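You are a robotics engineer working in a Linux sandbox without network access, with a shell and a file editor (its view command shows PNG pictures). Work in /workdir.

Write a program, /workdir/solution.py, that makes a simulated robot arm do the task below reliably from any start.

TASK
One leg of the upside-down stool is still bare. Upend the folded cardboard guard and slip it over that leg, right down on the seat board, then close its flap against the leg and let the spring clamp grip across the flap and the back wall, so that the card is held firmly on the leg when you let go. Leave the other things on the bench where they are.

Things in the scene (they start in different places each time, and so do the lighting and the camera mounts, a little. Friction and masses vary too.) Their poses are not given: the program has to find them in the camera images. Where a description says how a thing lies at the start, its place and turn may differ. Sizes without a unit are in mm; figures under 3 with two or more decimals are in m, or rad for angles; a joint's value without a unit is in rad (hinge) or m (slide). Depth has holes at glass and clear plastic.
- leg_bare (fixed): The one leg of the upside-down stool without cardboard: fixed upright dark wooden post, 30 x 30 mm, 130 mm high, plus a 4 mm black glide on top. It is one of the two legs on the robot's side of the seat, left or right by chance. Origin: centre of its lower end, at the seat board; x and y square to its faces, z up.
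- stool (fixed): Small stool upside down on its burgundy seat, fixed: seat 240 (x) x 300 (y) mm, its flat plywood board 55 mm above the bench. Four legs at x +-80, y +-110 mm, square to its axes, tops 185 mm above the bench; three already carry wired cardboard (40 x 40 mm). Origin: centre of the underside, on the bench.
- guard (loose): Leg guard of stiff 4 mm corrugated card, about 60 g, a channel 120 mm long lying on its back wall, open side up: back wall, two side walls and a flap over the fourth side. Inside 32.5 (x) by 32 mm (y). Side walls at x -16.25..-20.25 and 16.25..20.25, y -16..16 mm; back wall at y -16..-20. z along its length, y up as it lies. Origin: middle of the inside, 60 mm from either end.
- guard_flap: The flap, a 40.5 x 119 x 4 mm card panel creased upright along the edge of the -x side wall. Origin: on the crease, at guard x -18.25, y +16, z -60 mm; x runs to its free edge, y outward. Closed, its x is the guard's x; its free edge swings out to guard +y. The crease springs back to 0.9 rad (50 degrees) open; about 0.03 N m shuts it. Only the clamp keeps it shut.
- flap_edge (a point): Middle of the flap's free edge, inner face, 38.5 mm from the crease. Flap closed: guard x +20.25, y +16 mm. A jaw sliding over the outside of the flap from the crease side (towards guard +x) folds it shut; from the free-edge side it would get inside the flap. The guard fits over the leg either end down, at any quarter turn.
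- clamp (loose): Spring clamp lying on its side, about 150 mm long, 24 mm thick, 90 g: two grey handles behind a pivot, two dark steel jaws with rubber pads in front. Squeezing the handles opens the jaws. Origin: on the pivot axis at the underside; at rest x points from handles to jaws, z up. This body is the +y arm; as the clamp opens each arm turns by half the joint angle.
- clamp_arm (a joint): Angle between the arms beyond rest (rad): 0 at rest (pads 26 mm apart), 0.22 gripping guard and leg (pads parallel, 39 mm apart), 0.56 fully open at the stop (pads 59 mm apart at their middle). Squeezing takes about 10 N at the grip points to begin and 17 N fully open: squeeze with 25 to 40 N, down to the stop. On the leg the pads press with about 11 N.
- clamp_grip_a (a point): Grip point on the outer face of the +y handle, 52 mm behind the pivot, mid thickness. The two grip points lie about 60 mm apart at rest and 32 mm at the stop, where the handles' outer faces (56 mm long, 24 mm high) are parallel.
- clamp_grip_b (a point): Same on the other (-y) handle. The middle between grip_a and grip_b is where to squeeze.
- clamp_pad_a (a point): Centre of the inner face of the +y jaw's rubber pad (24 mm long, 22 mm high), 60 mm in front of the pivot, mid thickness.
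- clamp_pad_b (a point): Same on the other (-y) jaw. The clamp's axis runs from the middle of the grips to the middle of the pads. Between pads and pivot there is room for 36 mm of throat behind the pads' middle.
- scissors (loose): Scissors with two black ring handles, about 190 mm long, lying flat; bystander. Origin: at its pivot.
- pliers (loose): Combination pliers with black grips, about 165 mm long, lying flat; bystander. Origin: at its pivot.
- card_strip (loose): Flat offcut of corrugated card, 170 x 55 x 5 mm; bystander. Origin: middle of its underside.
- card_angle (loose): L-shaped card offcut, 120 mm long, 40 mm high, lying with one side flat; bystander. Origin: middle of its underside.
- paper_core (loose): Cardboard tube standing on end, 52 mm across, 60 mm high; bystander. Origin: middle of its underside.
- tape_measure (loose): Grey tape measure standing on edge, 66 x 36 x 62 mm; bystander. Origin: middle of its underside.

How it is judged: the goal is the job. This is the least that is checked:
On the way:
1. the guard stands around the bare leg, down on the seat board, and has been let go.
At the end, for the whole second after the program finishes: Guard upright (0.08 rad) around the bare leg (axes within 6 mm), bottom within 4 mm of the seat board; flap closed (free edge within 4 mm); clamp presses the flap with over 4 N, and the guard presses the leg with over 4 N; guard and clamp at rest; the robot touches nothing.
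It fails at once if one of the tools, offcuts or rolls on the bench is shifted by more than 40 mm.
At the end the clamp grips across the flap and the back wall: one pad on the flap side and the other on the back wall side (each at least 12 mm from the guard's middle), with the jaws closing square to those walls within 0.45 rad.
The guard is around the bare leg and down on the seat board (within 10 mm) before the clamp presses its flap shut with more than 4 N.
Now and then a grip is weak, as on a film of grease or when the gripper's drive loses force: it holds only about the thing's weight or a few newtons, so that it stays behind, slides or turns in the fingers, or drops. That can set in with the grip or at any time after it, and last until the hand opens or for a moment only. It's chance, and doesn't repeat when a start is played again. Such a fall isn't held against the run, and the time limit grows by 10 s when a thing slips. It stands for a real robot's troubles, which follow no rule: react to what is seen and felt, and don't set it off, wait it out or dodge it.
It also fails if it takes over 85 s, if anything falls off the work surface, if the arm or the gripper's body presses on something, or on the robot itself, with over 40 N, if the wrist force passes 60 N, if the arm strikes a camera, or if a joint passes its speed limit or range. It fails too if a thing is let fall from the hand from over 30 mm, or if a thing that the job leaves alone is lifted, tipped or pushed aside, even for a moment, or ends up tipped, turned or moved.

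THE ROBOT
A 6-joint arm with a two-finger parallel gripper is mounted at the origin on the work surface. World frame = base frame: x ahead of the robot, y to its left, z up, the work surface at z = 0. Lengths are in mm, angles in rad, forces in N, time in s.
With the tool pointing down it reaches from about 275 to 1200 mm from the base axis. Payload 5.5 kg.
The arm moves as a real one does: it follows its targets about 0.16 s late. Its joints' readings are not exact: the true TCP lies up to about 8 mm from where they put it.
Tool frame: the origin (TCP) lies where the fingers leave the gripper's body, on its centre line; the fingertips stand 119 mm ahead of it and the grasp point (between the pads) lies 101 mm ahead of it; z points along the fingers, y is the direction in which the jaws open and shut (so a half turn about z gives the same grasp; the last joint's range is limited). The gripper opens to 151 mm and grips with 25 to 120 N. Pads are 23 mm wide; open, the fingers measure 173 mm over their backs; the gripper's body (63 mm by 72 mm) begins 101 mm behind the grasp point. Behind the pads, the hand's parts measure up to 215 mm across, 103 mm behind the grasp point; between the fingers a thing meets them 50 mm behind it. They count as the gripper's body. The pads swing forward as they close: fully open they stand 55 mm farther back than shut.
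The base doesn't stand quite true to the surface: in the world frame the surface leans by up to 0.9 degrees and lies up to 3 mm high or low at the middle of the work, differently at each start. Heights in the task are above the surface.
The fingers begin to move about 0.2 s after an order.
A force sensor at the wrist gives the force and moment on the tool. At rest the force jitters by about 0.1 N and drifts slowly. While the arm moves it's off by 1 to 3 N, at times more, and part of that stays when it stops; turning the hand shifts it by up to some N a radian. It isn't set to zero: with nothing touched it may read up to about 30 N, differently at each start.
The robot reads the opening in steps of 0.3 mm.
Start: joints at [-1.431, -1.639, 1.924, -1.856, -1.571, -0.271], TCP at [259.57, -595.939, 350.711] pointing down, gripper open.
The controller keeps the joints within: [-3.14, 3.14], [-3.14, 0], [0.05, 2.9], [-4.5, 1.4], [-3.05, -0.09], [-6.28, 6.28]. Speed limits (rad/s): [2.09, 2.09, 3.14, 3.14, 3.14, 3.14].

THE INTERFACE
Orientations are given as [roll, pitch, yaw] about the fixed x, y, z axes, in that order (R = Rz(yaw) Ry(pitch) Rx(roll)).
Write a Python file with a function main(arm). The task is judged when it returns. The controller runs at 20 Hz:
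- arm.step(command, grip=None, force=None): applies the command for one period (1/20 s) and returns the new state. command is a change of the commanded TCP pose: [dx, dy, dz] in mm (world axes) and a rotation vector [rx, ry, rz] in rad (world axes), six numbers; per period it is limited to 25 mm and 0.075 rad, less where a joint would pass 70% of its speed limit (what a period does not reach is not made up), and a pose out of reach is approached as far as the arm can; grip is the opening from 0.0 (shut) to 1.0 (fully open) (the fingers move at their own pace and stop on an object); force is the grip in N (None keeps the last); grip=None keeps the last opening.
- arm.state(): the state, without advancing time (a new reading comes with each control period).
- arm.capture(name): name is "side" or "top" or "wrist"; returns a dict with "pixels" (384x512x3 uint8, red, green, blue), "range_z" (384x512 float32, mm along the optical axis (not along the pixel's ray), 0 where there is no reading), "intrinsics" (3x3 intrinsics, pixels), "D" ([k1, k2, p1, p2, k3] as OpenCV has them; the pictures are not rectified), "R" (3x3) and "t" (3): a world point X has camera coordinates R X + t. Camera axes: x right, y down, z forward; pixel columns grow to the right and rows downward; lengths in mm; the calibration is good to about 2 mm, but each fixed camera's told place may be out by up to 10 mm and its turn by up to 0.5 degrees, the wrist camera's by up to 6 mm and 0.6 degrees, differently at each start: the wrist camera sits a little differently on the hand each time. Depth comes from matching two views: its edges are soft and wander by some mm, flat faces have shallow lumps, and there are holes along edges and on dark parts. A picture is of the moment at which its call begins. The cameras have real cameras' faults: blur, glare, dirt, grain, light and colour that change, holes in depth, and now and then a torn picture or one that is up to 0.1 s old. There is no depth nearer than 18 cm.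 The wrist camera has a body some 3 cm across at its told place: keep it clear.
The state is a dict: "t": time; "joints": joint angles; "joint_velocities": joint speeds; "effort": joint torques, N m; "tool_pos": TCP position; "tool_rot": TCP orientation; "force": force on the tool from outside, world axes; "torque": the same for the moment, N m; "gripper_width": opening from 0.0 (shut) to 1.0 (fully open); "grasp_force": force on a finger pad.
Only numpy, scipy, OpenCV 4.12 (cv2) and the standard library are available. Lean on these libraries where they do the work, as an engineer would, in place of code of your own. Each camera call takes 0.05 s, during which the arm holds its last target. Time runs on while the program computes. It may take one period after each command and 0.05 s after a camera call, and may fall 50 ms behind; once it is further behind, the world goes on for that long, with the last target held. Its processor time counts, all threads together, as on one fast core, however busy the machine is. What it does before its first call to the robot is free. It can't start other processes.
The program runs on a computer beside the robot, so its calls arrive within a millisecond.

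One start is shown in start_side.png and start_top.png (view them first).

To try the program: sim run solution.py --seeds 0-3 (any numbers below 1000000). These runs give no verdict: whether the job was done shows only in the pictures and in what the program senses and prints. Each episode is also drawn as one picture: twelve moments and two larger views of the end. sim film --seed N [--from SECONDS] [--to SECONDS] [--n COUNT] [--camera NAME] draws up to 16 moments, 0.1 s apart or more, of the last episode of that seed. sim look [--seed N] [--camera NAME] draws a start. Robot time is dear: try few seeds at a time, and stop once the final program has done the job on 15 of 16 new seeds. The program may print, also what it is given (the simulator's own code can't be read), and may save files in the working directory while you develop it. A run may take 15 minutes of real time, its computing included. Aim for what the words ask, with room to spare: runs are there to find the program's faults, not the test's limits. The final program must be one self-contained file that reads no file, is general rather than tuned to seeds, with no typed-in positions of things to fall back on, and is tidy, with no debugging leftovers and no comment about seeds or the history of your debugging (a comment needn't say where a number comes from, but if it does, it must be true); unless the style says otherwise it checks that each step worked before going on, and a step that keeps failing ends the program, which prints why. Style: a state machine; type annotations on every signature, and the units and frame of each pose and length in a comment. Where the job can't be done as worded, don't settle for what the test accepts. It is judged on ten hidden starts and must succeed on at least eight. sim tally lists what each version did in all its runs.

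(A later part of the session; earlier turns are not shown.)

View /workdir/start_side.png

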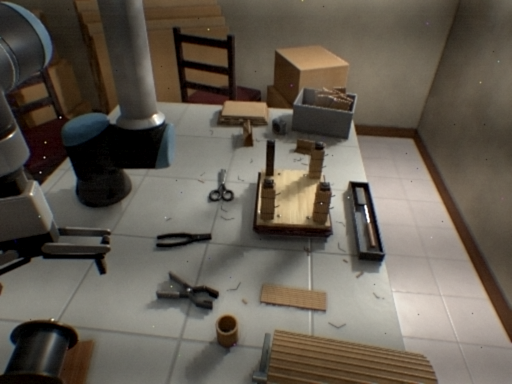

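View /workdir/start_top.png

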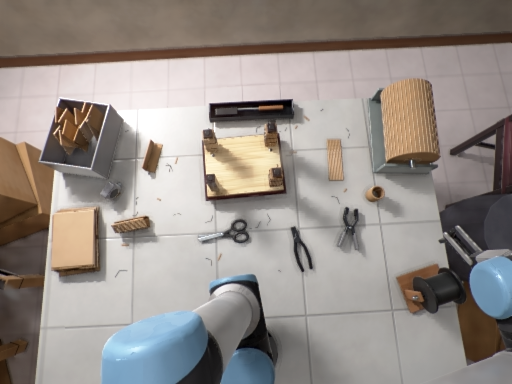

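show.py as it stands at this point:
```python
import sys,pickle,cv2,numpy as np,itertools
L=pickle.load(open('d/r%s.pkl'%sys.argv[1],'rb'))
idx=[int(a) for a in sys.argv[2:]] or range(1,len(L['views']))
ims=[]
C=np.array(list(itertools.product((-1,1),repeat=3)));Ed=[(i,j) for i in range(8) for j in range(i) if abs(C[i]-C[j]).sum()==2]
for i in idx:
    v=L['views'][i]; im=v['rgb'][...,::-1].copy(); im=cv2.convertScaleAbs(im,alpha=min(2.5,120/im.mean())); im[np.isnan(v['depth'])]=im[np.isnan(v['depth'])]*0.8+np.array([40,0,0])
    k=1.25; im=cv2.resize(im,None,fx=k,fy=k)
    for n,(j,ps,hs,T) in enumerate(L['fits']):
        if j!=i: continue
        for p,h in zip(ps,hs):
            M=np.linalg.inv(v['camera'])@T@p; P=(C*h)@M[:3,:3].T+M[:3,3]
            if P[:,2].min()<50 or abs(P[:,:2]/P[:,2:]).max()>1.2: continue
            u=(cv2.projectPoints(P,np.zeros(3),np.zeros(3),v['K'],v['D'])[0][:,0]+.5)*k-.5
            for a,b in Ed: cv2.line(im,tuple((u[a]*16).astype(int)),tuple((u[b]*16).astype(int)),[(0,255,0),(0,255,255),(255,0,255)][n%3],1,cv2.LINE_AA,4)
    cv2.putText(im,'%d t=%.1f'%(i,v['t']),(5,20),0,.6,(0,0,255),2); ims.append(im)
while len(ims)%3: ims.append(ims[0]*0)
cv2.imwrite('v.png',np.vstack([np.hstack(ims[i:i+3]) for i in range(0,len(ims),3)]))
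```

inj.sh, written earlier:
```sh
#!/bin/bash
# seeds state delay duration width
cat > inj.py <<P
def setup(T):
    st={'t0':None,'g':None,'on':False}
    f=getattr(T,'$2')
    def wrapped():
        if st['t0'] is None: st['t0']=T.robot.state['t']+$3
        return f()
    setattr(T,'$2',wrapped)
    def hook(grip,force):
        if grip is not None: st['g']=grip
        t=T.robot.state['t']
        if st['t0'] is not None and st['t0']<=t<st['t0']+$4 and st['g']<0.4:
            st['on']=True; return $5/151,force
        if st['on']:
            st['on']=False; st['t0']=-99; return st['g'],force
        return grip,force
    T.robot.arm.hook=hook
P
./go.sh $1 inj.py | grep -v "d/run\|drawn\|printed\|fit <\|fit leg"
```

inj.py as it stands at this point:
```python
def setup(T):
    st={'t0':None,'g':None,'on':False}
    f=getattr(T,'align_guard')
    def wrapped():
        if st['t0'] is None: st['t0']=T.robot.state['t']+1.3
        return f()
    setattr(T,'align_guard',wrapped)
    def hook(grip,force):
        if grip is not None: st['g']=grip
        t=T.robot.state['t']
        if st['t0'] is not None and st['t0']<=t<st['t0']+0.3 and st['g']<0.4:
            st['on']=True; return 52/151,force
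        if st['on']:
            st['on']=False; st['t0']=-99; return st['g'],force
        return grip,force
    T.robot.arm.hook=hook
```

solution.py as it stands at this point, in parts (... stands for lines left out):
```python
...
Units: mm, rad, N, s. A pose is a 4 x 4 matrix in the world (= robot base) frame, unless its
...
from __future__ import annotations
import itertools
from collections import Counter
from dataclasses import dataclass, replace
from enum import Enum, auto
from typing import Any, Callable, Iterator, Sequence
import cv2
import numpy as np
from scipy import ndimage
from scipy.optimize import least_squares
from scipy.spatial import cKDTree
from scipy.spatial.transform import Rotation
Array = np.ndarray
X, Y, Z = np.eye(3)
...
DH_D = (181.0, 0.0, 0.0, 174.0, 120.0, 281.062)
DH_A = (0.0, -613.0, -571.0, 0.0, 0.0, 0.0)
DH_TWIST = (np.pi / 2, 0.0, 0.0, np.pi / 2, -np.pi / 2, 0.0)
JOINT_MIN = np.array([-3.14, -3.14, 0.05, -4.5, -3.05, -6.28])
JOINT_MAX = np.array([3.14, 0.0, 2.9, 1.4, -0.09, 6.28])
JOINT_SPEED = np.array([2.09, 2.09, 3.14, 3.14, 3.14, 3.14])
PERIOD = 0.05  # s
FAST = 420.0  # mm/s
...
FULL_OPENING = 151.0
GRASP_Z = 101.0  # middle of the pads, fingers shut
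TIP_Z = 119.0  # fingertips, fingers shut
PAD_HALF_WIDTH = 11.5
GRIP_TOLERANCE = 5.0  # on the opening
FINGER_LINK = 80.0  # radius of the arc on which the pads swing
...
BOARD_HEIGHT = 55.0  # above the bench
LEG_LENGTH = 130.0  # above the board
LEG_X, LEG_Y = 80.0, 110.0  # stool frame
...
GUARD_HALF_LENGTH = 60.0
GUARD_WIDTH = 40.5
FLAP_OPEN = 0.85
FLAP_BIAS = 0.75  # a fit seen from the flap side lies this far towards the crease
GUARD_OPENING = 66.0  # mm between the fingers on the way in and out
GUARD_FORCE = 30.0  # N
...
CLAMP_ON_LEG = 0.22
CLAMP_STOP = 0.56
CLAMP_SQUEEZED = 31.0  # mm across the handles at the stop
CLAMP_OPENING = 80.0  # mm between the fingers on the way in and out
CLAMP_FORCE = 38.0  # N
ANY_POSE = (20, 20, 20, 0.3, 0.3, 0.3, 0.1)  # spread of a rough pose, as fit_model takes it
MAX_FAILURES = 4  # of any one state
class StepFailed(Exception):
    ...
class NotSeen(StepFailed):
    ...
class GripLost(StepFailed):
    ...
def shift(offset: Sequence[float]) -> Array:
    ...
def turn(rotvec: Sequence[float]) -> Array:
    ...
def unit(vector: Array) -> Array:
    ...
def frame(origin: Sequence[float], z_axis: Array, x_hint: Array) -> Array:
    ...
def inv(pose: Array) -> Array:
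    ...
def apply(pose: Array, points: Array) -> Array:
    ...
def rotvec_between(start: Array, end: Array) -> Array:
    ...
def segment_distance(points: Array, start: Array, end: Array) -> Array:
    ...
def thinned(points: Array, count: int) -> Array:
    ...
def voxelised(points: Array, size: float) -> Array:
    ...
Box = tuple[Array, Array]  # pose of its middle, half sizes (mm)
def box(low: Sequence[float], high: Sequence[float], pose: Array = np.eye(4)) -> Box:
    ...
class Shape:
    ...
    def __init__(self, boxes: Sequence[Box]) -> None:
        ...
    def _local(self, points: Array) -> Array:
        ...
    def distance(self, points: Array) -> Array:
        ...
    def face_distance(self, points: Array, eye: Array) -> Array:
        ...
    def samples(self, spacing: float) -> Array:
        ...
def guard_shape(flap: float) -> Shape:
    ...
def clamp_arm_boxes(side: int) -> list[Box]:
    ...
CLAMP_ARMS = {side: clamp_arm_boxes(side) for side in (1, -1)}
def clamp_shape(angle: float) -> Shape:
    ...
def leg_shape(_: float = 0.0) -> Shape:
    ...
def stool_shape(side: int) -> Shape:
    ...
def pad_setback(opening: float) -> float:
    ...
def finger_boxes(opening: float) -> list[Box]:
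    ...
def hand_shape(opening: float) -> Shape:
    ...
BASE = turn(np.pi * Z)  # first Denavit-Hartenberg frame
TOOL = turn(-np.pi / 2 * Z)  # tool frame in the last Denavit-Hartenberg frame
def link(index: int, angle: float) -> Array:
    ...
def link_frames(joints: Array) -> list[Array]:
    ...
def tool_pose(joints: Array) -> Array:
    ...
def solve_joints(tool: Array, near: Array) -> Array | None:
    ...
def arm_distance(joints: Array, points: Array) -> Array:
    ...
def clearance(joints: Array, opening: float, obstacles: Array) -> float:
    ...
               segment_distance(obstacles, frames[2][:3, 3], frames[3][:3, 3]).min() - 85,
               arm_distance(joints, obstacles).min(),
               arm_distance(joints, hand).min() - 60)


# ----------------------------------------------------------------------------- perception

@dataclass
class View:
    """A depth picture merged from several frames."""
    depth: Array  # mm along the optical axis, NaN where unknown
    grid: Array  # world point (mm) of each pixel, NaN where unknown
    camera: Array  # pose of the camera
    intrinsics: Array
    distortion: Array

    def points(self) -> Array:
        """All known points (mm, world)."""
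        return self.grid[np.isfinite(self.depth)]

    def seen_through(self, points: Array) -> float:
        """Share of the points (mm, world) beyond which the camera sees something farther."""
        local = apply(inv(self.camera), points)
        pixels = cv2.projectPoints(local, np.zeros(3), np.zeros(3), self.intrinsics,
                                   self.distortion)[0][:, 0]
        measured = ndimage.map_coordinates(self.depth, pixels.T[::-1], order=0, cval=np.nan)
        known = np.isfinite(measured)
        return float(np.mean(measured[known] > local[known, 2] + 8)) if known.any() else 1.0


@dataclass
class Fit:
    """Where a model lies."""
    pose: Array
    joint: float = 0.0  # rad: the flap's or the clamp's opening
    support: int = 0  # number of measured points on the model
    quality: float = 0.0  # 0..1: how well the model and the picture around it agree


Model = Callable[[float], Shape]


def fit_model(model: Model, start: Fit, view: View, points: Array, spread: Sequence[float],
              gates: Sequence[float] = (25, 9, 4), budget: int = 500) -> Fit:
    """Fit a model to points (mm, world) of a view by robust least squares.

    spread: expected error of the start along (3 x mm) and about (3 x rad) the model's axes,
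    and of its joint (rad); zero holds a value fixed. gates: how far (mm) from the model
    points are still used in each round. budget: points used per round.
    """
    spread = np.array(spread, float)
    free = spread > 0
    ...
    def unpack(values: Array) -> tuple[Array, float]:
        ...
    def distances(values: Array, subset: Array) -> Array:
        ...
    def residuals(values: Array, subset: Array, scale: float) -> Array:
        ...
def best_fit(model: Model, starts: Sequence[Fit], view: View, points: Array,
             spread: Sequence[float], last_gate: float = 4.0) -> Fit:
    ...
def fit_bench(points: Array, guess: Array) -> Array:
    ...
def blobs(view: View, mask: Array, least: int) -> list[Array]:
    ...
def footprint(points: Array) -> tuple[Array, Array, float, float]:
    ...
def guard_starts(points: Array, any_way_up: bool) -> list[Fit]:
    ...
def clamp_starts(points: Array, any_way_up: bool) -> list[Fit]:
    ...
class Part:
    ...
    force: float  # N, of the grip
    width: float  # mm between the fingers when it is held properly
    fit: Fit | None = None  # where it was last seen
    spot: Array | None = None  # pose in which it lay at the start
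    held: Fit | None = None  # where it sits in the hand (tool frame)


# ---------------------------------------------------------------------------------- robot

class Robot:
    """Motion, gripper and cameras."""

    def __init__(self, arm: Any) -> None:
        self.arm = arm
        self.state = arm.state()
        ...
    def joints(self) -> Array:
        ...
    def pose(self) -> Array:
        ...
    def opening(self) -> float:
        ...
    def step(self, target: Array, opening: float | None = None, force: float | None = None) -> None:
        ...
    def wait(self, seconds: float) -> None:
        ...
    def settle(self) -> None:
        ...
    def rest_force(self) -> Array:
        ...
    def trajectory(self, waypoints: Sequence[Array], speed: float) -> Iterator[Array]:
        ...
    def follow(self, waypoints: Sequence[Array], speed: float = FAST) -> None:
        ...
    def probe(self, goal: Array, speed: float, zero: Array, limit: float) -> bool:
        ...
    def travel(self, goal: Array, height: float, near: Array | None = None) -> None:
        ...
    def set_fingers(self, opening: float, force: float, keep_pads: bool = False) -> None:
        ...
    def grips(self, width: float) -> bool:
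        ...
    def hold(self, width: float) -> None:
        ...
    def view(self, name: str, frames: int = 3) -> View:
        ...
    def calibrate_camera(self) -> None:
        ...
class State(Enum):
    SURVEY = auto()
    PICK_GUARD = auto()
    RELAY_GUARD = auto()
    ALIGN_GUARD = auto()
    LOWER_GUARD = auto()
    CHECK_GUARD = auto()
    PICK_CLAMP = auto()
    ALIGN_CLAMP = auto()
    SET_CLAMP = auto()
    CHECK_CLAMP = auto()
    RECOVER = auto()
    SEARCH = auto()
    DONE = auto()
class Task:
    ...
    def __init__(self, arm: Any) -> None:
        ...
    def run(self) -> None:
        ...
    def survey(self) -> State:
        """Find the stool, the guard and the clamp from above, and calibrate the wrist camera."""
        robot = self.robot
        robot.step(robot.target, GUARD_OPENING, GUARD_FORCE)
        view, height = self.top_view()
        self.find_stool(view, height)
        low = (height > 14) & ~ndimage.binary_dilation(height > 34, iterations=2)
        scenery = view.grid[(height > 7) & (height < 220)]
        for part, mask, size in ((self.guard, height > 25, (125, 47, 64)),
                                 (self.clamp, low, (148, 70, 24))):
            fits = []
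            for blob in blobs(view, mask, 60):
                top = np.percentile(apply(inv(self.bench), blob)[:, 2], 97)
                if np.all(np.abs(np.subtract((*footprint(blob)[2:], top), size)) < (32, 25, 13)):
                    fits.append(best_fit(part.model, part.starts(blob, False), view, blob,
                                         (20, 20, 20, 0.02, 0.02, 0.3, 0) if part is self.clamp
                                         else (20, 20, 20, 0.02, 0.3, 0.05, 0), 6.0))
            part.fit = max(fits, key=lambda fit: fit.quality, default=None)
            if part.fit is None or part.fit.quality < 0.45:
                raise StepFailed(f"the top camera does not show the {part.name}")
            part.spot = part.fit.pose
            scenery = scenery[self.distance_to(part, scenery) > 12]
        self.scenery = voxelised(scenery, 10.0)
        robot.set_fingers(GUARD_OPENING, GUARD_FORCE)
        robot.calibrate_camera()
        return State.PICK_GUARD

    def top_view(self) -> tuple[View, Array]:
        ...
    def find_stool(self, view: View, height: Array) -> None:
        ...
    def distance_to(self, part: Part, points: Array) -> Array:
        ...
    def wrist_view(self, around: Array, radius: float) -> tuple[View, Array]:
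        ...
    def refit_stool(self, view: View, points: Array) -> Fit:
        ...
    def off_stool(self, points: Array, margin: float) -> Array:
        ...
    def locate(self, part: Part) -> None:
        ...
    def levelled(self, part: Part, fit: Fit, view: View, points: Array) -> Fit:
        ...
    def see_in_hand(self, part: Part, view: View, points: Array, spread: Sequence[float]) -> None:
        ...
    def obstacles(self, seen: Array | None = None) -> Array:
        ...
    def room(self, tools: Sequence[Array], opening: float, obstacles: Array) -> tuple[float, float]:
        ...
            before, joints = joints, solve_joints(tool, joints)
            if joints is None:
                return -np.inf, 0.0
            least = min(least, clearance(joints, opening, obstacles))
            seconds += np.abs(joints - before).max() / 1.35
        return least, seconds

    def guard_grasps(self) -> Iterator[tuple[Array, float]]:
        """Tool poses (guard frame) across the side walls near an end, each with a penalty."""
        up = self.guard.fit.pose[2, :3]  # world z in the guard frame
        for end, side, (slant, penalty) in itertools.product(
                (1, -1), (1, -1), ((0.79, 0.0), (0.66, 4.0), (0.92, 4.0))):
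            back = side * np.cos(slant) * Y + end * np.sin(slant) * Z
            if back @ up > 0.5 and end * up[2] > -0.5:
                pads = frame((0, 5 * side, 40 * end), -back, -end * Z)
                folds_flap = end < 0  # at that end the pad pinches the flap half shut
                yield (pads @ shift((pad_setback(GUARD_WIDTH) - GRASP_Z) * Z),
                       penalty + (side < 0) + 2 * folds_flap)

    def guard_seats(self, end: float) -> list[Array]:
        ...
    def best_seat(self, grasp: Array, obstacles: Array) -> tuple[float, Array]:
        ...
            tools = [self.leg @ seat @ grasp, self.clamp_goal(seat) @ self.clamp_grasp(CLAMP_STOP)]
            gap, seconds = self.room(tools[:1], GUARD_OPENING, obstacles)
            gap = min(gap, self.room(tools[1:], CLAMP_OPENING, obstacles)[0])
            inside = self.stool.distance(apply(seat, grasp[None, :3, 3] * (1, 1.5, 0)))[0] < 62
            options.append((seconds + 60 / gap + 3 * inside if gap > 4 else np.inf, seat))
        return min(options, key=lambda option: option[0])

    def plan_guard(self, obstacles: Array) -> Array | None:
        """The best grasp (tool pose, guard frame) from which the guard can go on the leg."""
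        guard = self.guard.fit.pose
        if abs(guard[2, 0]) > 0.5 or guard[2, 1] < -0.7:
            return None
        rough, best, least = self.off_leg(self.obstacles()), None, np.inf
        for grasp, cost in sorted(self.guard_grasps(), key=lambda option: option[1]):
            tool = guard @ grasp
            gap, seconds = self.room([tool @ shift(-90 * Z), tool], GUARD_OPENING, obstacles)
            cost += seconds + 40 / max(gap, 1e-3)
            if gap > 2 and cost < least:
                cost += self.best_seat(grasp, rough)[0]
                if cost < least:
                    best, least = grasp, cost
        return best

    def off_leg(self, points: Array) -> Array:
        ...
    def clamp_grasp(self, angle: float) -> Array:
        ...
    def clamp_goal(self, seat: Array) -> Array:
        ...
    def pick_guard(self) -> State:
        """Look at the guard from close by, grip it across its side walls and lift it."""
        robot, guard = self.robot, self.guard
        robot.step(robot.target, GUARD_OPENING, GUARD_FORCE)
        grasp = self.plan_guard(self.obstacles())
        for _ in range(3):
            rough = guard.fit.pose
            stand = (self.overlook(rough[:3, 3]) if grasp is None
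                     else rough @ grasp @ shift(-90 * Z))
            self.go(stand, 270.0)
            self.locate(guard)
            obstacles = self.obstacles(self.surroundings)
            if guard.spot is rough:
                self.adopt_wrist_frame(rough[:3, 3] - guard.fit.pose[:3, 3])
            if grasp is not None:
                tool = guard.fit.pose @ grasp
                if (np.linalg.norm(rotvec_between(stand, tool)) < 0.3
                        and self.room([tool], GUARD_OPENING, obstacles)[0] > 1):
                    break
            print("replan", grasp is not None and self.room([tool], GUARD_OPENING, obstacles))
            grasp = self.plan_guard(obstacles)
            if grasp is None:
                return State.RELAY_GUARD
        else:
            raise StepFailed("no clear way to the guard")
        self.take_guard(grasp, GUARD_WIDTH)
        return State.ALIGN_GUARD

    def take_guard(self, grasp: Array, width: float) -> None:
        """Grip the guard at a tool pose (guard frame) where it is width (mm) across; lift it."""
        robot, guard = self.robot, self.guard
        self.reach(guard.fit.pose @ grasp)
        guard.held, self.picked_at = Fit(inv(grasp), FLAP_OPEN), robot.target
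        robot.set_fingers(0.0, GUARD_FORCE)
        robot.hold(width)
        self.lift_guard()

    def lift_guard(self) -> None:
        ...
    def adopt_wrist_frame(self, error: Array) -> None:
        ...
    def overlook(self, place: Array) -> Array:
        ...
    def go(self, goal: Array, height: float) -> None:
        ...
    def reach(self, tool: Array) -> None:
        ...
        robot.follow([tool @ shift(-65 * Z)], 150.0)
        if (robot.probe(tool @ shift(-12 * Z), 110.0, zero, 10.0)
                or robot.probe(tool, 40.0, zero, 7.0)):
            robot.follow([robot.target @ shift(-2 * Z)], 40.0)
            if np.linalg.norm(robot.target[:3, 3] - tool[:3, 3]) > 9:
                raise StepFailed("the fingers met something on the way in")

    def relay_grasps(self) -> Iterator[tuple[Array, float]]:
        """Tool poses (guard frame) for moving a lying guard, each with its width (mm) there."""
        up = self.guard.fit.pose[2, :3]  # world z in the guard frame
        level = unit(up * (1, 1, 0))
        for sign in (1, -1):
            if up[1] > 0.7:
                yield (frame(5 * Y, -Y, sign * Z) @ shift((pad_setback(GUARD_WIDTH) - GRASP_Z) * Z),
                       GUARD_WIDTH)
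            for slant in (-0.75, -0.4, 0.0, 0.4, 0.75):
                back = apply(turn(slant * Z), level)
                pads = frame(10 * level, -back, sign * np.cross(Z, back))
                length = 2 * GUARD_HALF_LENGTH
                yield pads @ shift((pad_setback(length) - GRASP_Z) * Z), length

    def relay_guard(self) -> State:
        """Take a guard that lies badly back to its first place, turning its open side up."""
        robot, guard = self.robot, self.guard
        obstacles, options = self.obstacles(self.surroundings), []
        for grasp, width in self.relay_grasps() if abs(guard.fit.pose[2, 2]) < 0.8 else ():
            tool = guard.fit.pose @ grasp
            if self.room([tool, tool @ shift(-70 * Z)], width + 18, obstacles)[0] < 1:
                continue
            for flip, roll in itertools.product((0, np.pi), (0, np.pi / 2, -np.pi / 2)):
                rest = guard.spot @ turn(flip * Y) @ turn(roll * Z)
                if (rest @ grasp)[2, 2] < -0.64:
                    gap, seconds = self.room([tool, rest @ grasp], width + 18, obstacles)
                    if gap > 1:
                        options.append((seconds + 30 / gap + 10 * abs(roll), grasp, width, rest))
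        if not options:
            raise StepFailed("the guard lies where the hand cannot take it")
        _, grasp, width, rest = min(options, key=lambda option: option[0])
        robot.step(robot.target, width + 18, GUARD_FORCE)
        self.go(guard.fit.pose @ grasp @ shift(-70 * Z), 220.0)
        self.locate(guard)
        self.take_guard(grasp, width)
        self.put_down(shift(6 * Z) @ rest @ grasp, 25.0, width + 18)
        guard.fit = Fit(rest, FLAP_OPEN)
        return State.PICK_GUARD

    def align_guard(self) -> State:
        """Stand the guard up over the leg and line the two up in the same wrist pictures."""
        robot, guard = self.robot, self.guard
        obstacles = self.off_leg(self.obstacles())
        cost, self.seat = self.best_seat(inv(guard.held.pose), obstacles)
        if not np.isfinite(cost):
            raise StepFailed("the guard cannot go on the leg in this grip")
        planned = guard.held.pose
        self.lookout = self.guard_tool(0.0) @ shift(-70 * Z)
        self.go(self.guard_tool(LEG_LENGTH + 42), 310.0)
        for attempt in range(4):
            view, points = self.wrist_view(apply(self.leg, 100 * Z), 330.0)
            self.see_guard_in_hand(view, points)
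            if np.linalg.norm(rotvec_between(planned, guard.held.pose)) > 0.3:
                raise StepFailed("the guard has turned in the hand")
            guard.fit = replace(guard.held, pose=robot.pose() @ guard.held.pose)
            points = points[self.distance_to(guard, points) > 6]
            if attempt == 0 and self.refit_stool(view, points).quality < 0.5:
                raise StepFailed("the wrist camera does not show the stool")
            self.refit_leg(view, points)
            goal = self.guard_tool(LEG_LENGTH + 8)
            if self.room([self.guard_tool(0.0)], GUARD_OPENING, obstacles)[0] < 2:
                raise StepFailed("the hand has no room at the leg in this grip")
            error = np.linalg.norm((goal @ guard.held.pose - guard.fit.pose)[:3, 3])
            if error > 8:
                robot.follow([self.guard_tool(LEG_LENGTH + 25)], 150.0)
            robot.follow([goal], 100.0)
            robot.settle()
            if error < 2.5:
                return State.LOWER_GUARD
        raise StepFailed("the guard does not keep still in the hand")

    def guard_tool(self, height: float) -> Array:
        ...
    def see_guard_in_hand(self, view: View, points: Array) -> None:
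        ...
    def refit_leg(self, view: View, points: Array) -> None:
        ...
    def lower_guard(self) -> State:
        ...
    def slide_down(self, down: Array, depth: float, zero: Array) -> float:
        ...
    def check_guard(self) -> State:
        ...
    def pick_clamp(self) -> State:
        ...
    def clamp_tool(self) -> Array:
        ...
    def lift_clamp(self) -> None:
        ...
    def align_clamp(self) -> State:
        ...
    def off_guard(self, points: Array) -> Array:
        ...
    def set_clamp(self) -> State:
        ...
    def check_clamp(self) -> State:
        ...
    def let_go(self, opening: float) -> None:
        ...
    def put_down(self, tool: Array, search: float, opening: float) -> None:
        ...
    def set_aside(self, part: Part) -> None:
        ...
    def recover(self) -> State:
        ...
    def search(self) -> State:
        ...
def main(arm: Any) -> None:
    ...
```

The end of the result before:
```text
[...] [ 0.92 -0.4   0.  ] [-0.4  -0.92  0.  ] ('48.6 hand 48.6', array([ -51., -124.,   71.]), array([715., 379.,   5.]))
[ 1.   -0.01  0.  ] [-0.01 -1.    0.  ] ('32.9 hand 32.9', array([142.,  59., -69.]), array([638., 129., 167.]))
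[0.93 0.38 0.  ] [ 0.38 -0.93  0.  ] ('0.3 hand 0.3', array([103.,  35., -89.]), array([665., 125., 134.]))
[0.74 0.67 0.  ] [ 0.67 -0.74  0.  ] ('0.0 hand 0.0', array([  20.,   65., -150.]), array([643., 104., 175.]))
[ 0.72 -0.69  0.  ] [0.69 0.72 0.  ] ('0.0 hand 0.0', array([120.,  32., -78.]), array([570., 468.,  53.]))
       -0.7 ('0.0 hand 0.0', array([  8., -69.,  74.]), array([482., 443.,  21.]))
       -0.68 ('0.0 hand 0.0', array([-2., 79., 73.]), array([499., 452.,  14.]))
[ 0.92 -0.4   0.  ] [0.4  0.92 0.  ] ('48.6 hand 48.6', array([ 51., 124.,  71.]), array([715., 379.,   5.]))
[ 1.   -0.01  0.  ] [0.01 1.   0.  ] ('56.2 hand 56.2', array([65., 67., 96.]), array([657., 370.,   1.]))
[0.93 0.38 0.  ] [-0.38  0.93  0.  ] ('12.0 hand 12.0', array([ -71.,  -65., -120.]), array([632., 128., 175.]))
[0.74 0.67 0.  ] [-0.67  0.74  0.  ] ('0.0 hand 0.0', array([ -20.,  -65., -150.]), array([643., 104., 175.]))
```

```bash
cd /workdir; python3 - <<'E'
s=open('solution.py').read()
def rep(a,b):
    global s
    assert a in s,a
    s=s.replace(a,b)
rep("        scenery = view.grid[(height > 7) & (height < 220)]\n","        scenery = (height > 7) & (height < 220)\n")
rep('''            scenery = scenery[self.distance_to(part, scenery) > 12]
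        self.scenery = voxelised(scenery, 10.0)
''','''            covered = scenery.copy()
            covered[scenery] = self.distance_to(part, view.grid[scenery]) < 6
            scenery &= ~ndimage.binary_dilation(covered, iterations=3)
        self.scenery = voxelised(view.grid[scenery], 10.0)
''')
open('solution.py','w').write(s)
E
sed -i 's/fit <\\|fit leg/fit /' inj.sh; ./inj.sh 20-23 align_guard 3.0 0.3 52; ./inj.sh 24-27 align_clamp 1.6 0.5 72
```

```text
seed 20: ran (36.58 s, 1.52 s of it while the program computed)
  peaks (forces smoothed over 0.04 s; joint_speed as a share of its limit): {'wrist_N': 10.4, 'joint_speed': 0.35}
      0.0 s  SURVEY
      0.9 s  PICK_GUARD
      7.5 s  ALIGN_GUARD
     12.4 s  LOWER_GUARD
     17.8 s  CHECK_GUARD
     18.4 s  PICK_CLAMP
     26.1 s  ALIGN_CLAMP
     30.7 s  SET_CLAMP
     33.9 s  CHECK_CLAMP
    FINAL 0.5667151625572728 0.6932134021944233 -2.1703825984762464 0.23338803929268404 [1.   0.02 0.  ]
    Done: the guard is clamped on the leg.
    cam [-0.48  0.74 -3.16] top [ 3.38 -5.76  9.05] t 34.9417
seed 21: ran (26.37 s, 2.08 s of it while the program computed)
  peaks (forces smoothed over 0.04 s; joint_speed as a share of its limit): {'wrist_N': 6.58, 'joint_speed': 0.45}
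      0.0 s  SURVEY
      0.9 s  PICK_GUARD
      7.1 s  ALIGN_GUARD
     10.6 s  ALIGN_GUARD failed: the grip gave way (opening 52 mm)
     10.6 s  RECOVER
     12.5 s  SEARCH
     16.7 s  PICK_GUARD
    replan False
     19.7 s  RELAY_GUARD
     19.7 s  RELAY_GUARD failed: the guard lies where the hand cannot take it
     19.7 s  RECOVER
     20.7 s  PICK_GUARD
    replan False
     21.4 s  RELAY_GUARD
     21.4 s  RELAY_GUARD failed: the guard lies where the hand cannot take it
     21.4 s  RECOVER
     22.3 s  PICK_GUARD
    replan False
     23.1 s  RELAY_GUARD
     23.1 s  RELAY_GUARD failed: the guard lies where the hand cannot take it
     23.1 s  RECOVER
     23.9 s  PICK_GUARD
    replan False
     24.7 s  RELAY_GUARD
     24.7 s  RELAY_GUARD failed: the guard lies where the hand cannot take it
    Giving up: RELAY_GUARD keeps failing (the guard lies where the hand cannot take it).
    cam [ 1.94  1.6  -3.28] top [ 5.32 -1.18  4.1 ] t 24.6917
seed 22: ran (36.71 s, 2.11 s of it while the program computed)
  peaks (forces smoothed over 0.04 s; joint_speed as a share of its limit): {'wrist_N': 12.21, 'joint_speed': 0.49}
      0.0 s  SURVEY
      1.2 s  PICK_GUARD
      6.7 s  ALIGN_GUARD
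     11.6 s  LOWER_GUARD
     18.1 s  CHECK_GUARD
     18.8 s  PICK_CLAMP
     26.2 s  ALIGN_CLAMP
     30.7 s  SET_CLAMP
     33.9 s  CHECK_CLAMP
    FINAL 2.93324035690771 -0.15698005960553685 0.6980654069366583 0.22257330843609713 [ 1.    0.04 -0.  ]
    Done: the guard is clamped on the leg.
    cam [-2.43  1.8   0.56] top [ 1.51 -7.43  8.18] t 34.9333
seed 23: ran (53.39 s, 2.64 s of it while the program computed)
  peaks (forces smoothed over 0.04 s; joint_speed as a share of its limit): {'wrist_N': 12.6, 'joint_speed': 0.52}
      0.0 s  SURVEY
      1.0 s  PICK_GUARD
      7.8 s  ALIGN_GUARD
     11.1 s  ALIGN_GUARD failed: the grip gave way (opening 46 mm)
     11.1 s  RECOVER
     13.1 s  SEARCH
     17.4 s  PICK_GUARD
     23.4 s  ALIGN_GUARD
     28.8 s  LOWER_GUARD
     34.3 s  CHECK_GUARD
     35.0 s  PICK_CLAMP
     42.3 s  ALIGN_CLAMP
     47.3 s  SET_CLAMP
     50.5 s  CHECK_CLAMP
    FINAL 0.19565744939291818 -0.04618428495739879 -0.9753349589766529 0.21934961478831166 [1.   0.   0.01]
    Done: the guard is clamped on the leg.
    cam [-1.96  1.78 -6.39] top [ 6.36 -5.05  2.74] t 51.4667
4 run
seed 24: ran (52.28 s, 2.23 s of it while the program computed)
  peaks (forces smoothed over 0.04 s; joint_speed as a share of its limit): {'wrist_N': 10.3, 'joint_speed': 0.45}
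      0.0 s  SURVEY
      1.1 s  PICK_GUARD
      7.8 s  ALIGN_GUARD
     12.7 s  LOWER_GUARD
     18.3 s  CHECK_GUARD
     19.0 s  PICK_CLAMP
     26.6 s  ALIGN_CLAMP
     28.5 s  ALIGN_CLAMP failed: the grip gave way (opening 36 mm)
     28.5 s  RECOVER
     31.4 s  SEARCH
     34.3 s  PICK_CLAMP
     42.3 s  ALIGN_CLAMP
     46.3 s  SET_CLAMP
     49.5 s  CHECK_CLAMP
    FINAL 2.1084610341596814 0.2715977715330781 -2.5201691703142544 0.23796767019218149 [ 1.   -0.   -0.01]
    Done: the guard is clamped on the leg.
    cam [ 4.55 -3.91 -0.06] top [-3.48 13.03  2.78] t 50.5
seed 25: ran (50.91 s, 2.71 s of it while the program computed)
  peaks (forces smoothed over 0.04 s; joint_speed as a share of its limit): {'wrist_N': 11.27, 'joint_speed': 0.47}
      0.0 s  SURVEY
      1.3 s  PICK_GUARD
      7.0 s  ALIGN_GUARD
     11.9 s  LOWER_GUARD
     18.6 s  CHECK_GUARD
     19.2 s  PICK_CLAMP
     27.2 s  ALIGN_CLAMP
     29.0 s  ALIGN_CLAMP failed: the grip gave way (opening 36 mm)
     29.0 s  RECOVER
     32.0 s  SEARCH
     34.7 s  PICK_CLAMP
     41.8 s  ALIGN_CLAMP
     44.9 s  SET_CLAMP
     48.1 s  CHECK_CLAMP
    FINAL 2.033392618579299 -0.6979804071948252 0.7363964279761817 0.22620225540727965 [ 1.    0.04 -0.  ]
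    Done: the guard is clamped on the leg.
    cam [-2.28 -3.13 -3.38] top [-0.91 -3.15  0.68] t 49.1417
seed 26: ran (54.63 s, 2.73 s of it while the program computed)
  peaks (forces smoothed over 0.04 s; joint_speed as a share of its limit): {'wrist_N': 9.69, 'joint_speed': 0.41}
      0.0 s  SURVEY
      1.3 s  PICK_GUARD
      8.1 s  ALIGN_GUARD
     13.0 s  LOWER_GUARD
     18.3 s  CHECK_GUARD
     18.9 s  PICK_CLAMP
     26.4 s  ALIGN_CLAMP
     28.3 s  ALIGN_CLAMP failed: the grip gave way (opening 36 mm)
     28.3 s  RECOVER
     31.2 s  SEARCH
     35.9 s  PICK_CLAMP
     43.6 s  ALIGN_CLAMP
     48.6 s  SET_CLAMP
     51.8 s  CHECK_CLAMP
    FINAL -0.8294878821726854 0.21069983587150368 -2.3559841153236576 0.2264952677726187 [ 1. -0. -0.]
    Done: the guard is clamped on the leg.
    cam [-4.95 -0.46 -3.87] top [-10.31  -6.23   0.8 ] t 52.8417
seed 27: ran (50.61 s, 2.96 s of it while the program computed)
  peaks (forces smoothed over 0.04 s; joint_speed as a share of its limit): {'wrist_N': 9.57, 'joint_speed': 0.4}
      0.0 s  SURVEY
      1.3 s  PICK_GUARD
      8.1 s  ALIGN_GUARD
     12.9 s  LOWER_GUARD
     18.2 s  CHECK_GUARD
     18.8 s  PICK_CLAMP
     25.9 s  ALIGN_CLAMP
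     27.8 s  ALIGN_CLAMP failed: the grip gave way (opening 36 mm)
     27.8 s  RECOVER
     30.7 s  SEARCH
     33.3 s  PICK_CLAMP
     40.6 s  ALIGN_CLAMP
     44.7 s  SET_CLAMP
     47.9 s  CHECK_CLAMP
    FINAL 2.631381939924239 0.02530929224380246 -1.3865610417891432 0.24932754040613536 [1. 0. 0.]
    Done: the guard is clamped on the leg.
    cam [ 0.17  4.81 -0.23] top [ 9.87 -4.27  5.54] t 48.9333
4 run
```

```bash
cd /workdir; python3 show.py 21 3 4 5;cp v.png v2.png; python3 show.py 23 3 4 5; cp v.png v3.png; python3 show.py 26 7 8 9; python3 -c "
import cv2,numpy as np
cv2.imwrite('v.png',np.vstack([cv2.imread(f) for f in ('v2.png','v3.png','v.png')]))"
```

View /workdir/v.png

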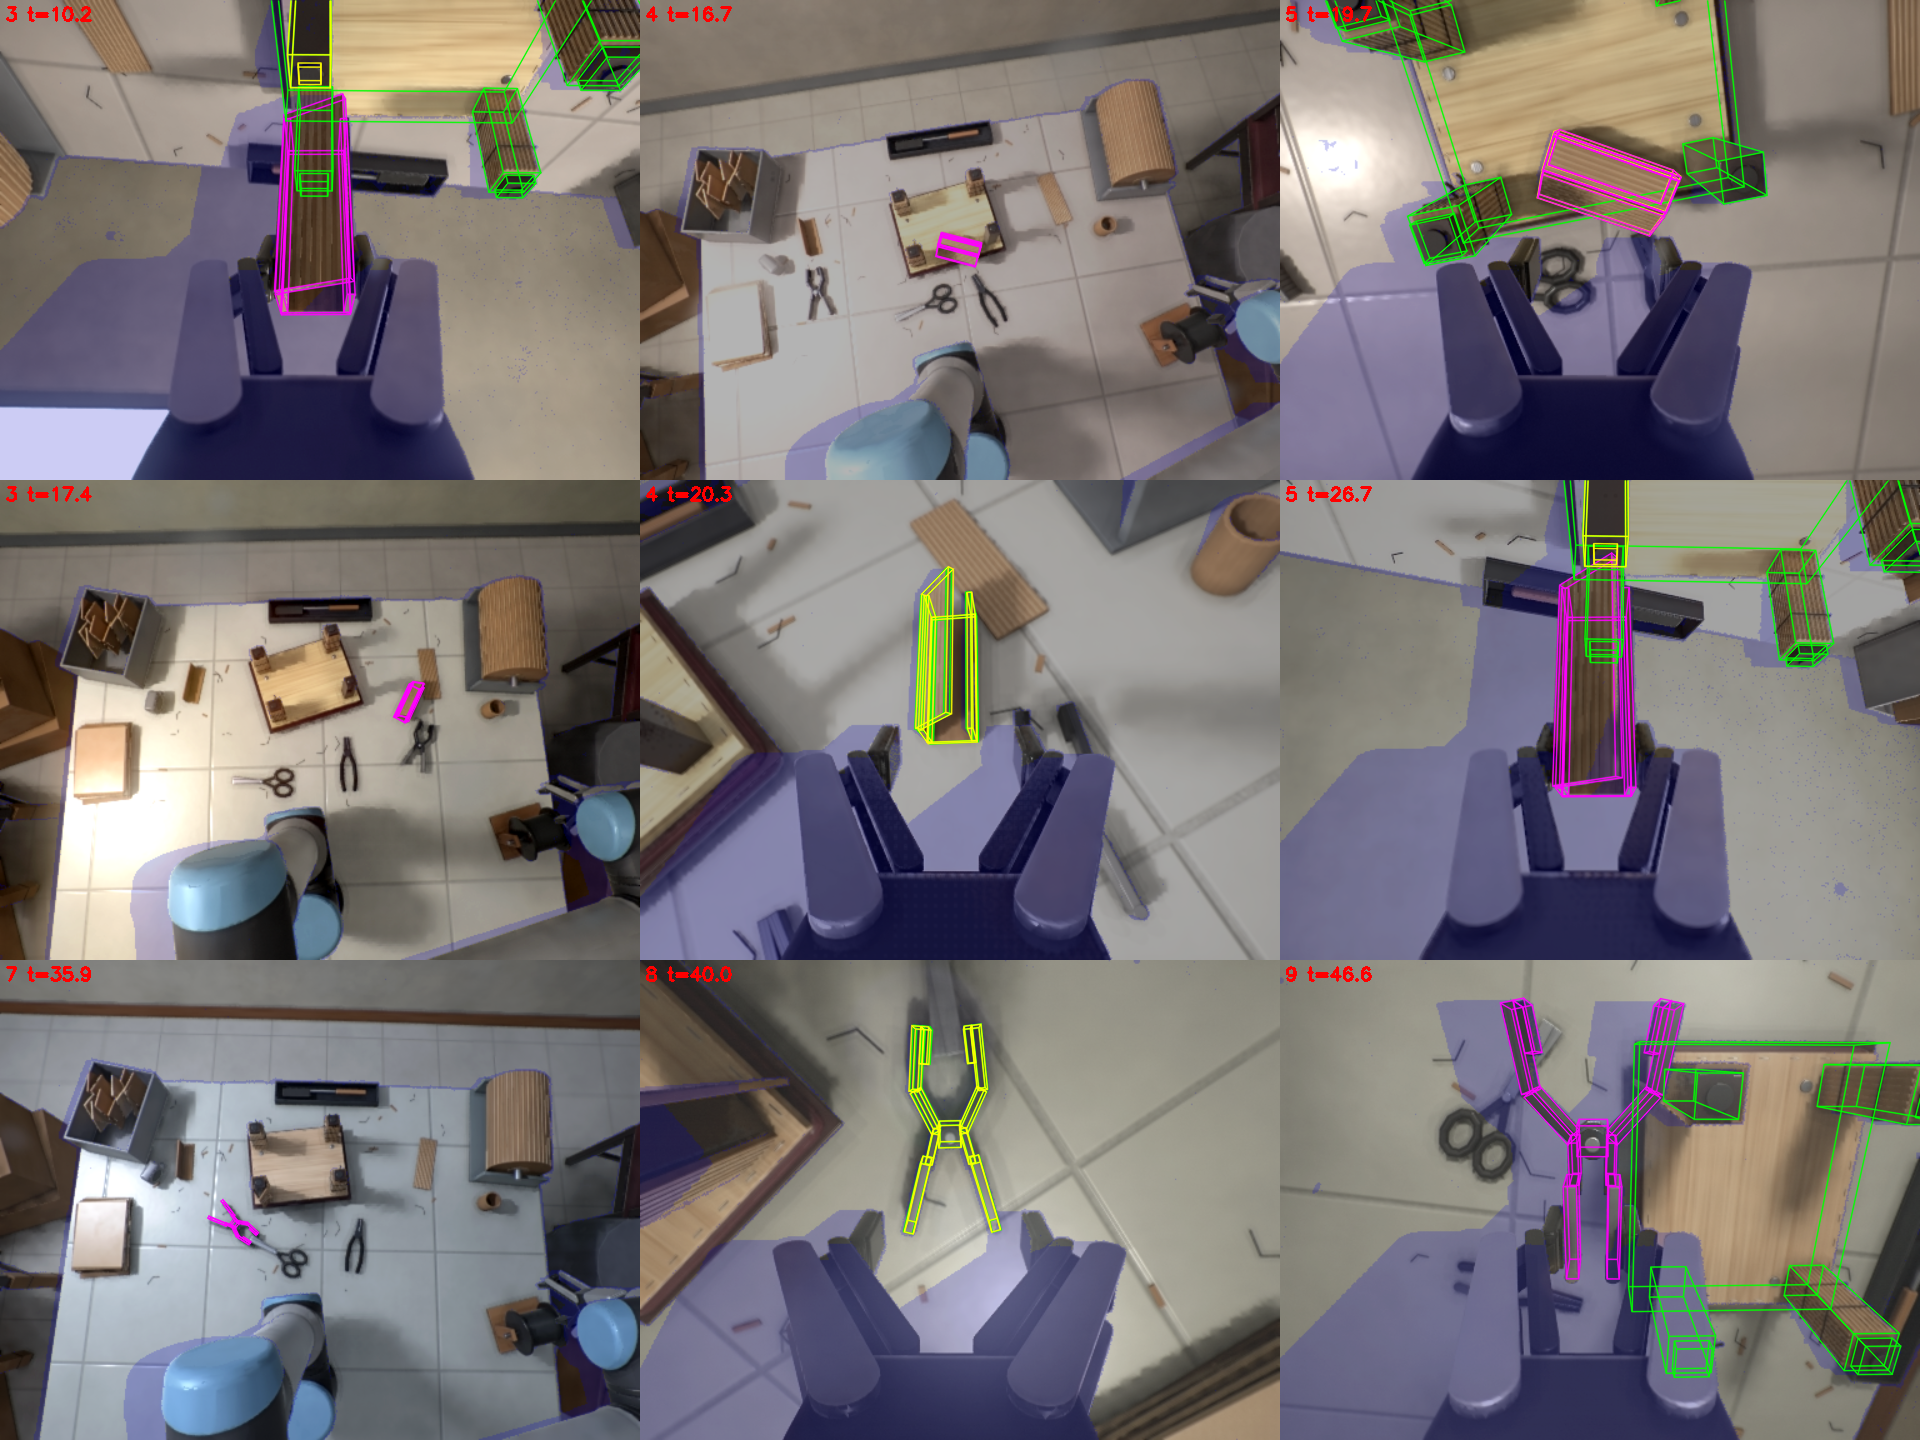

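```bash
cd /workdir; python3 - <<'E'
s=open('solution.py').read()
def rep(a,b):
    global s
    assert a in s,a
    s=s.replace(a,b)
a=s.index("    def relay_grasps"); b=s.index("    def align_guard")
s=s[:a]+'''    def relay_grasps(self) -> Iterator[Grasp]:
        """Ways to take a lying guard: across its side walls, its flap and back, or its ends."""
        up = self.guard.fit.pose[2, :3]  # world z in the guard frame
        if abs(up[2]) > 0.8:
            return
        level = unit(up * (1, 1, 0))
        for sign in (1, -1):
            if up[1] > 0.7:
                yield Grasp.at(frame(5 * Y, -Y, sign * Z), GUARD_WIDTH, GUARD_OPENING)
            if abs(up[0]) > 0.7:
                above = np.sign(up[0]) * X
                for along, slant in itertools.product((0, 30, -30), (0.0, 0.5, -0.5)):
                    pads = frame(5 * above + along * Z, -apply(turn(slant * Y), above), sign * Z)
                    yield Grasp.at(pads, GUARD_WIDTH - 1, 92.0, 15 * Y)
            for slant in (-0.75, -0.4, 0.0, 0.4, 0.75):
                back = apply(turn(slant * Z), level)
                yield Grasp.at(frame(10 * level, -back, sign * np.cross(Z, back)),
                               2 * GUARD_HALF_LENGTH, 2 * GUARD_HALF_LENGTH + 18)

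    def relay_guard(self) -> State:
        """Take a guard that lies badly back to its first place, open side up if that can be."""
        robot, guard = self.robot, self.guard
        obstacles, options = self.obstacles(self.surroundings), []
        rests = [guard.spot @ turn(flip * Y) @ turn(roll * np.pi / 2 * Z)
                 for flip in (0, np.pi) for roll in (0, 1, -1)]
        for grasp in self.relay_grasps():
            tool = guard.fit.pose @ grasp.open_tool
            gap, seconds = self.room([tool], grasp.opening, obstacles)
            for rest in rests if gap > 1 else ():
                if (rest @ grasp.tool)[2, 2] < -0.64:
                    least = min(gap, self.room([rest @ grasp.tool], grasp.opening, obstacles)[0])
                    if least > 1:
                        options.append((seconds + 30 / least - 40 * rest[2, 1], grasp, rest))
        if not options:
            raise StepFailed("the guard lies where the hand cannot take it")
        _, grasp, rest = min(options, key=lambda option: option[0])
        robot.step(robot.target, grasp.opening, GUARD_FORCE)
        self.go(guard.fit.pose @ grasp.open_tool @ shift(-70 * Z), 250.0)
        self.locate(guard)
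        self.take_guard(grasp)
        self.put_down(shift(6 * Z) @ rest @ grasp.tool, 25.0, grasp.opening)
        guard.fit = Fit(rest, FLAP_OPEN)
        return State.PICK_GUARD

'''+s[b:]
rep('''# ---------------------------------------------------------------------------------- robot
''','''@dataclass
class Grasp:
    """A grip on the guard."""
    tool: Array  # tool pose (guard frame) once the fingers have closed
    open_tool: Array  # tool pose (guard frame) at which they close
    width: float  # mm between the closed fingers
    opening: float  # mm between the fingers on the way in

    @classmethod
    def at(cls, pads: Array, width: float, opening: float, lead: Array = np.zeros(3)) -> Grasp:
        """The grip with the pads' middle at a pose (guard frame), closing lead (mm) beside it."""
        tool = pads @ shift((pad_setback(width) - GRASP_Z) * Z)
        return cls(tool, shift(lead) @ tool, width, opening)


# ---------------------------------------------------------------------------------- robot
''')
rep('''    def guard_grasps(self) -> Iterator[tuple[Array, float]]:
        """Tool poses (guard frame) across the side walls near an end, each with a penalty."""''','''    def guard_grasps(self) -> Iterator[tuple[Grasp, float]]:
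        """Slanted grips across the side walls near an end, each with a penalty (s)."""''')
rep('''                yield (pads @ shift((pad_setback(GUARD_WIDTH) - GRASP_Z) * Z),
''','''                yield (Grasp.at(pads, GUARD_WIDTH, GUARD_OPENING),
''')
rep('''    def plan_guard(self, obstacles: Array) -> Array | None:
        """The best grasp (tool pose, guard frame) from which the guard can go on the leg."""''','''    def plan_guard(self, obstacles: Array) -> Grasp | None:
        """The best grip in which the guard can go on the leg, or None."""''')
rep("            tool = guard @ grasp\n","            tool = guard @ grasp.tool\n")
rep("self.best_seat(grasp, rough)","self.best_seat(grasp.tool, rough)")
rep("else rough @ grasp @ shift(-90 * Z))","else rough @ grasp.tool @ shift(-90 * Z))")
rep("                tool = guard.fit.pose @ grasp\n","                tool = guard.fit.pose @ grasp.tool\n")
rep('''            print("replan", grasp is not None and self.room([tool], GUARD_OPENING, obstacles))\n''','')
rep("self.take_guard(grasp, GUARD_WIDTH)","self.take_guard(grasp)")
rep('''    def take_guard(self, grasp: Array, width: float) -> None:
        """Grip the guard at a tool pose (guard frame) where it is width (mm) across; lift it."""''','''    def take_guard(self, grasp: Grasp) -> None:
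        """Grip the guard and lift it."""''')
rep("self.reach(guard.fit.pose @ grasp)","self.reach(guard.fit.pose @ grasp.open_tool)")
rep("Fit(inv(grasp), FLAP_OPEN), robot.target","Fit(inv(grasp.tool), FLAP_OPEN), robot.target")
rep("        robot.hold(width)\n","        robot.hold(grasp.width)\n")
open('solution.py','w').write(s)
s=open('inj.sh').read()
a=s.index("        t=T.robot"); b=s.index("        return grip,force\n    T.robot")
s=s[:a]+'''        t=T.robot.state['t']
        if st['t0'] is not None and st['t0']<=t and st['n']<$4*20 and st['g']<0.4:
            st['n']+=1; st['on']=True; return $5/151,force
        if st['on']:
            st['on']=False; st['n']=1e9; return st['g'],force
'''+s[b:]
s=s.replace("'on':False}","'on':False,'n':0}")
open('inj.sh','w').write(s)
E
./inj.sh 20-22 align_guard 3.0 0.3 52; ./inj.sh 28-30 align_guard 0.3 0.5 40.9;  ./inj.sh 31-32 lower_guard 2.0 0.3 50
```

```text
seed 20: ran (51.4 s, 2.8 s of it while the program computed)
  peaks (forces smoothed over 0.04 s; joint_speed as a share of its limit): {'wrist_N': 13.91, 'joint_speed': 0.56}
      0.0 s  SURVEY
      0.9 s  PICK_GUARD
      7.5 s  ALIGN_GUARD
     11.2 s  ALIGN_GUARD failed: the grip gave way (opening 46 mm)
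     11.2 s  RECOVER
     13.2 s  SEARCH
     17.2 s  PICK_GUARD
     24.7 s  ALIGN_GUARD
     27.2 s  LOWER_GUARD
     32.5 s  CHECK_GUARD
     33.1 s  PICK_CLAMP
     40.7 s  ALIGN_CLAMP
     45.5 s  SET_CLAMP
     48.8 s  CHECK_CLAMP
    FINAL 1.6293957725111028 0.7586375479387739 -2.324378355742134 0.24451572592321075 [1.   0.03 0.01]
    Done: the guard is clamped on the leg.
    cam [-0.45  0.82 -3.86] top [ 3.43 -6.52  9.46] t 49.75
seed 21: stopped at 85.00 s: out of time (85.0 s, 4.96 s of it while the program computed)
  peaks (forces smoothed over 0.04 s; joint_speed as a share of its limit): {'wrist_N': 11.33, 'joint_speed': 0.45}
      0.0 s  SURVEY
      1.0 s  PICK_GUARD
      7.1 s  ALIGN_GUARD
     10.7 s  ALIGN_GUARD failed: the grip gave way (opening 52 mm)
     10.7 s  RECOVER
     12.8 s  SEARCH
     16.9 s  PICK_GUARD
     20.0 s  RELAY_GUARD
     31.0 s  PICK_GUARD
     34.0 s  RELAY_GUARD
     41.9 s  PICK_GUARD
     43.7 s  RELAY_GUARD
     51.6 s  PICK_GUARD
     53.4 s  RELAY_GUARD
     61.1 s  PICK_GUARD
     62.9 s  RELAY_GUARD
     70.6 s  PICK_GUARD
     72.4 s  RELAY_GUARD
     80.3 s  PICK_GUARD
     82.1 s  RELAY_GUARD
    cam [ 1.86  1.13 -3.1 ] top [ 5.18 -0.82  4.23] t 84.9583
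seed 22: ran (54.74 s, 2.69 s of it while the program computed)
  peaks (forces smoothed over 0.04 s; joint_speed as a share of its limit): {'wrist_N': 11.04, 'joint_speed': 0.59}
      0.0 s  SURVEY
      0.8 s  PICK_GUARD
      6.3 s  ALIGN_GUARD
      9.9 s  ALIGN_GUARD failed: the grip gave way (opening 46 mm)
      9.9 s  RECOVER
     11.9 s  SEARCH
     14.2 s  PICK_GUARD
     23.1 s  ALIGN_GUARD
     28.8 s  LOWER_GUARD
     34.1 s  CHECK_GUARD
     34.8 s  PICK_CLAMP
     42.2 s  ALIGN_CLAMP
     48.9 s  SET_CLAMP
     52.1 s  CHECK_CLAMP
    FINAL 1.2266598856140263 0.06182754085364919 -1.8613193481842103 0.23446945195583874 [ 1. -0.  0.]
    Done: the guard is clamped on the leg.
    cam [-2.44  1.81  0.18] top [ 1.51 -7.12  8.62] t 53.05
3 run
seed 28: ran (37.33 s, 1.23 s of it while the program computed)
  peaks (forces smoothed over 0.04 s; joint_speed as a share of its limit): {'wrist_N': 10.66, 'joint_speed': 0.48}
      0.0 s  SURVEY
      0.9 s  PICK_GUARD
      8.6 s  ALIGN_GUARD
     13.3 s  LOWER_GUARD
     20.1 s  CHECK_GUARD
     20.7 s  PICK_CLAMP
     27.4 s  ALIGN_CLAMP
     31.5 s  SET_CLAMP
     34.7 s  CHECK_CLAMP
    FINAL 4.539669665285594 0.07467389475981934 0.9353944471881608 0.23037150630198266 [1.   0.02 0.01]
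    Done: the guard is clamped on the leg.
    cam [ 2.98 -1.37  0.63] top [-5.14 20.33 11.09] t 35.7167
seed 29: ran (36.5 s, 2.05 s of it while the program computed)
  peaks (forces smoothed over 0.04 s; joint_speed as a share of its limit): {'wrist_N': 8.06, 'joint_speed': 0.4}
      0.0 s  SURVEY
      1.0 s  PICK_GUARD
      8.1 s  ALIGN_GUARD
     12.9 s  LOWER_GUARD
     18.2 s  CHECK_GUARD
     19.0 s  PICK_CLAMP
     26.3 s  ALIGN_CLAMP
     30.4 s  SET_CLAMP
     33.6 s  CHECK_CLAMP
    FINAL -0.44835335408855315 0.6874226984670592 -2.524745299954356 0.22800510743658478 [1.   0.01 0.  ]
    Done: the guard is clamped on the leg.
    cam [-3.55  1.17 -4.  ] top [ 2.31  4.97 -4.35] t 34.625
seed 30: ran (37.98 s, 1.58 s of it while the program computed)
  peaks (forces smoothed over 0.04 s; joint_speed as a share of its limit): {'wrist_N': 8.93, 'joint_speed': 0.42}
      0.0 s  SURVEY
      0.9 s  PICK_GUARD
      7.5 s  ALIGN_GUARD
     12.3 s  LOWER_GUARD
     17.7 s  CHECK_GUARD
     18.3 s  PICK_CLAMP
     25.7 s  ALIGN_CLAMP
     32.2 s  SET_CLAMP
     35.4 s  CHECK_CLAMP
    FINAL 1.0665417334876395 0.12290873300716654 -2.541961565622408 0.23112537471854544 [1.   0.02 0.  ]
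    Done: the guard is clamped on the leg.
    cam [-3.24  0.33  0.35] top [ -2.53 -11.5    0.36] t 36.4333
3 run
seed 31: ran (34.78 s, 1.43 s of it while the program computed)
  peaks (forces smoothed over 0.04 s; joint_speed as a share of its limit): {'wrist_N': 5.54, 'joint_speed': 0.41}
      0.0 s  SURVEY
      0.9 s  PICK_GUARD
      7.6 s  ALIGN_GUARD
     12.5 s  LOWER_GUARD
     14.8 s  LOWER_GUARD failed: the grip gave way (opening 46 mm)
     14.8 s  RECOVER
     16.8 s  CHECK_GUARD
     17.8 s  PICK_CLAMP
     24.9 s  ALIGN_CLAMP
     28.9 s  SET_CLAMP
     32.1 s  CHECK_CLAMP
    FINAL 0.20513040746517675 0.7127214939532625 -0.9885152406099991 0.2263448318140597 [1.   0.01 0.  ]
    Done: the guard is clamped on the leg.
    cam [ 2.57  5.76 -1.98] top [16.09  0.49 12.14] t 33.1
seed 32: ran (35.46 s, 1.66 s of it while the program computed)
  peaks (forces smoothed over 0.04 s; joint_speed as a share of its limit): {'wrist_N': 7.25, 'joint_speed': 0.34}
      0.0 s  SURVEY
      1.0 s  PICK_GUARD
      7.8 s  ALIGN_GUARD
     12.6 s  LOWER_GUARD
     14.9 s  LOWER_GUARD failed: the grip gave way (opening 46 mm)
     14.9 s  RECOVER
     16.9 s  CHECK_GUARD
     17.9 s  PICK_CLAMP
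     25.1 s  ALIGN_CLAMP
     29.6 s  SET_CLAMP
     32.8 s  CHECK_CLAMP
    FINAL -0.02922792725405543 0.31444150358720907 -1.9054160612913815 0.22275083055361633 [ 1.  0. -0.]
    Done: the guard is clamped on the leg.
    cam [ 0.32 -0.6  -3.65] top [ 4.55 17.4  11.07] t 33.8417
2 run
```

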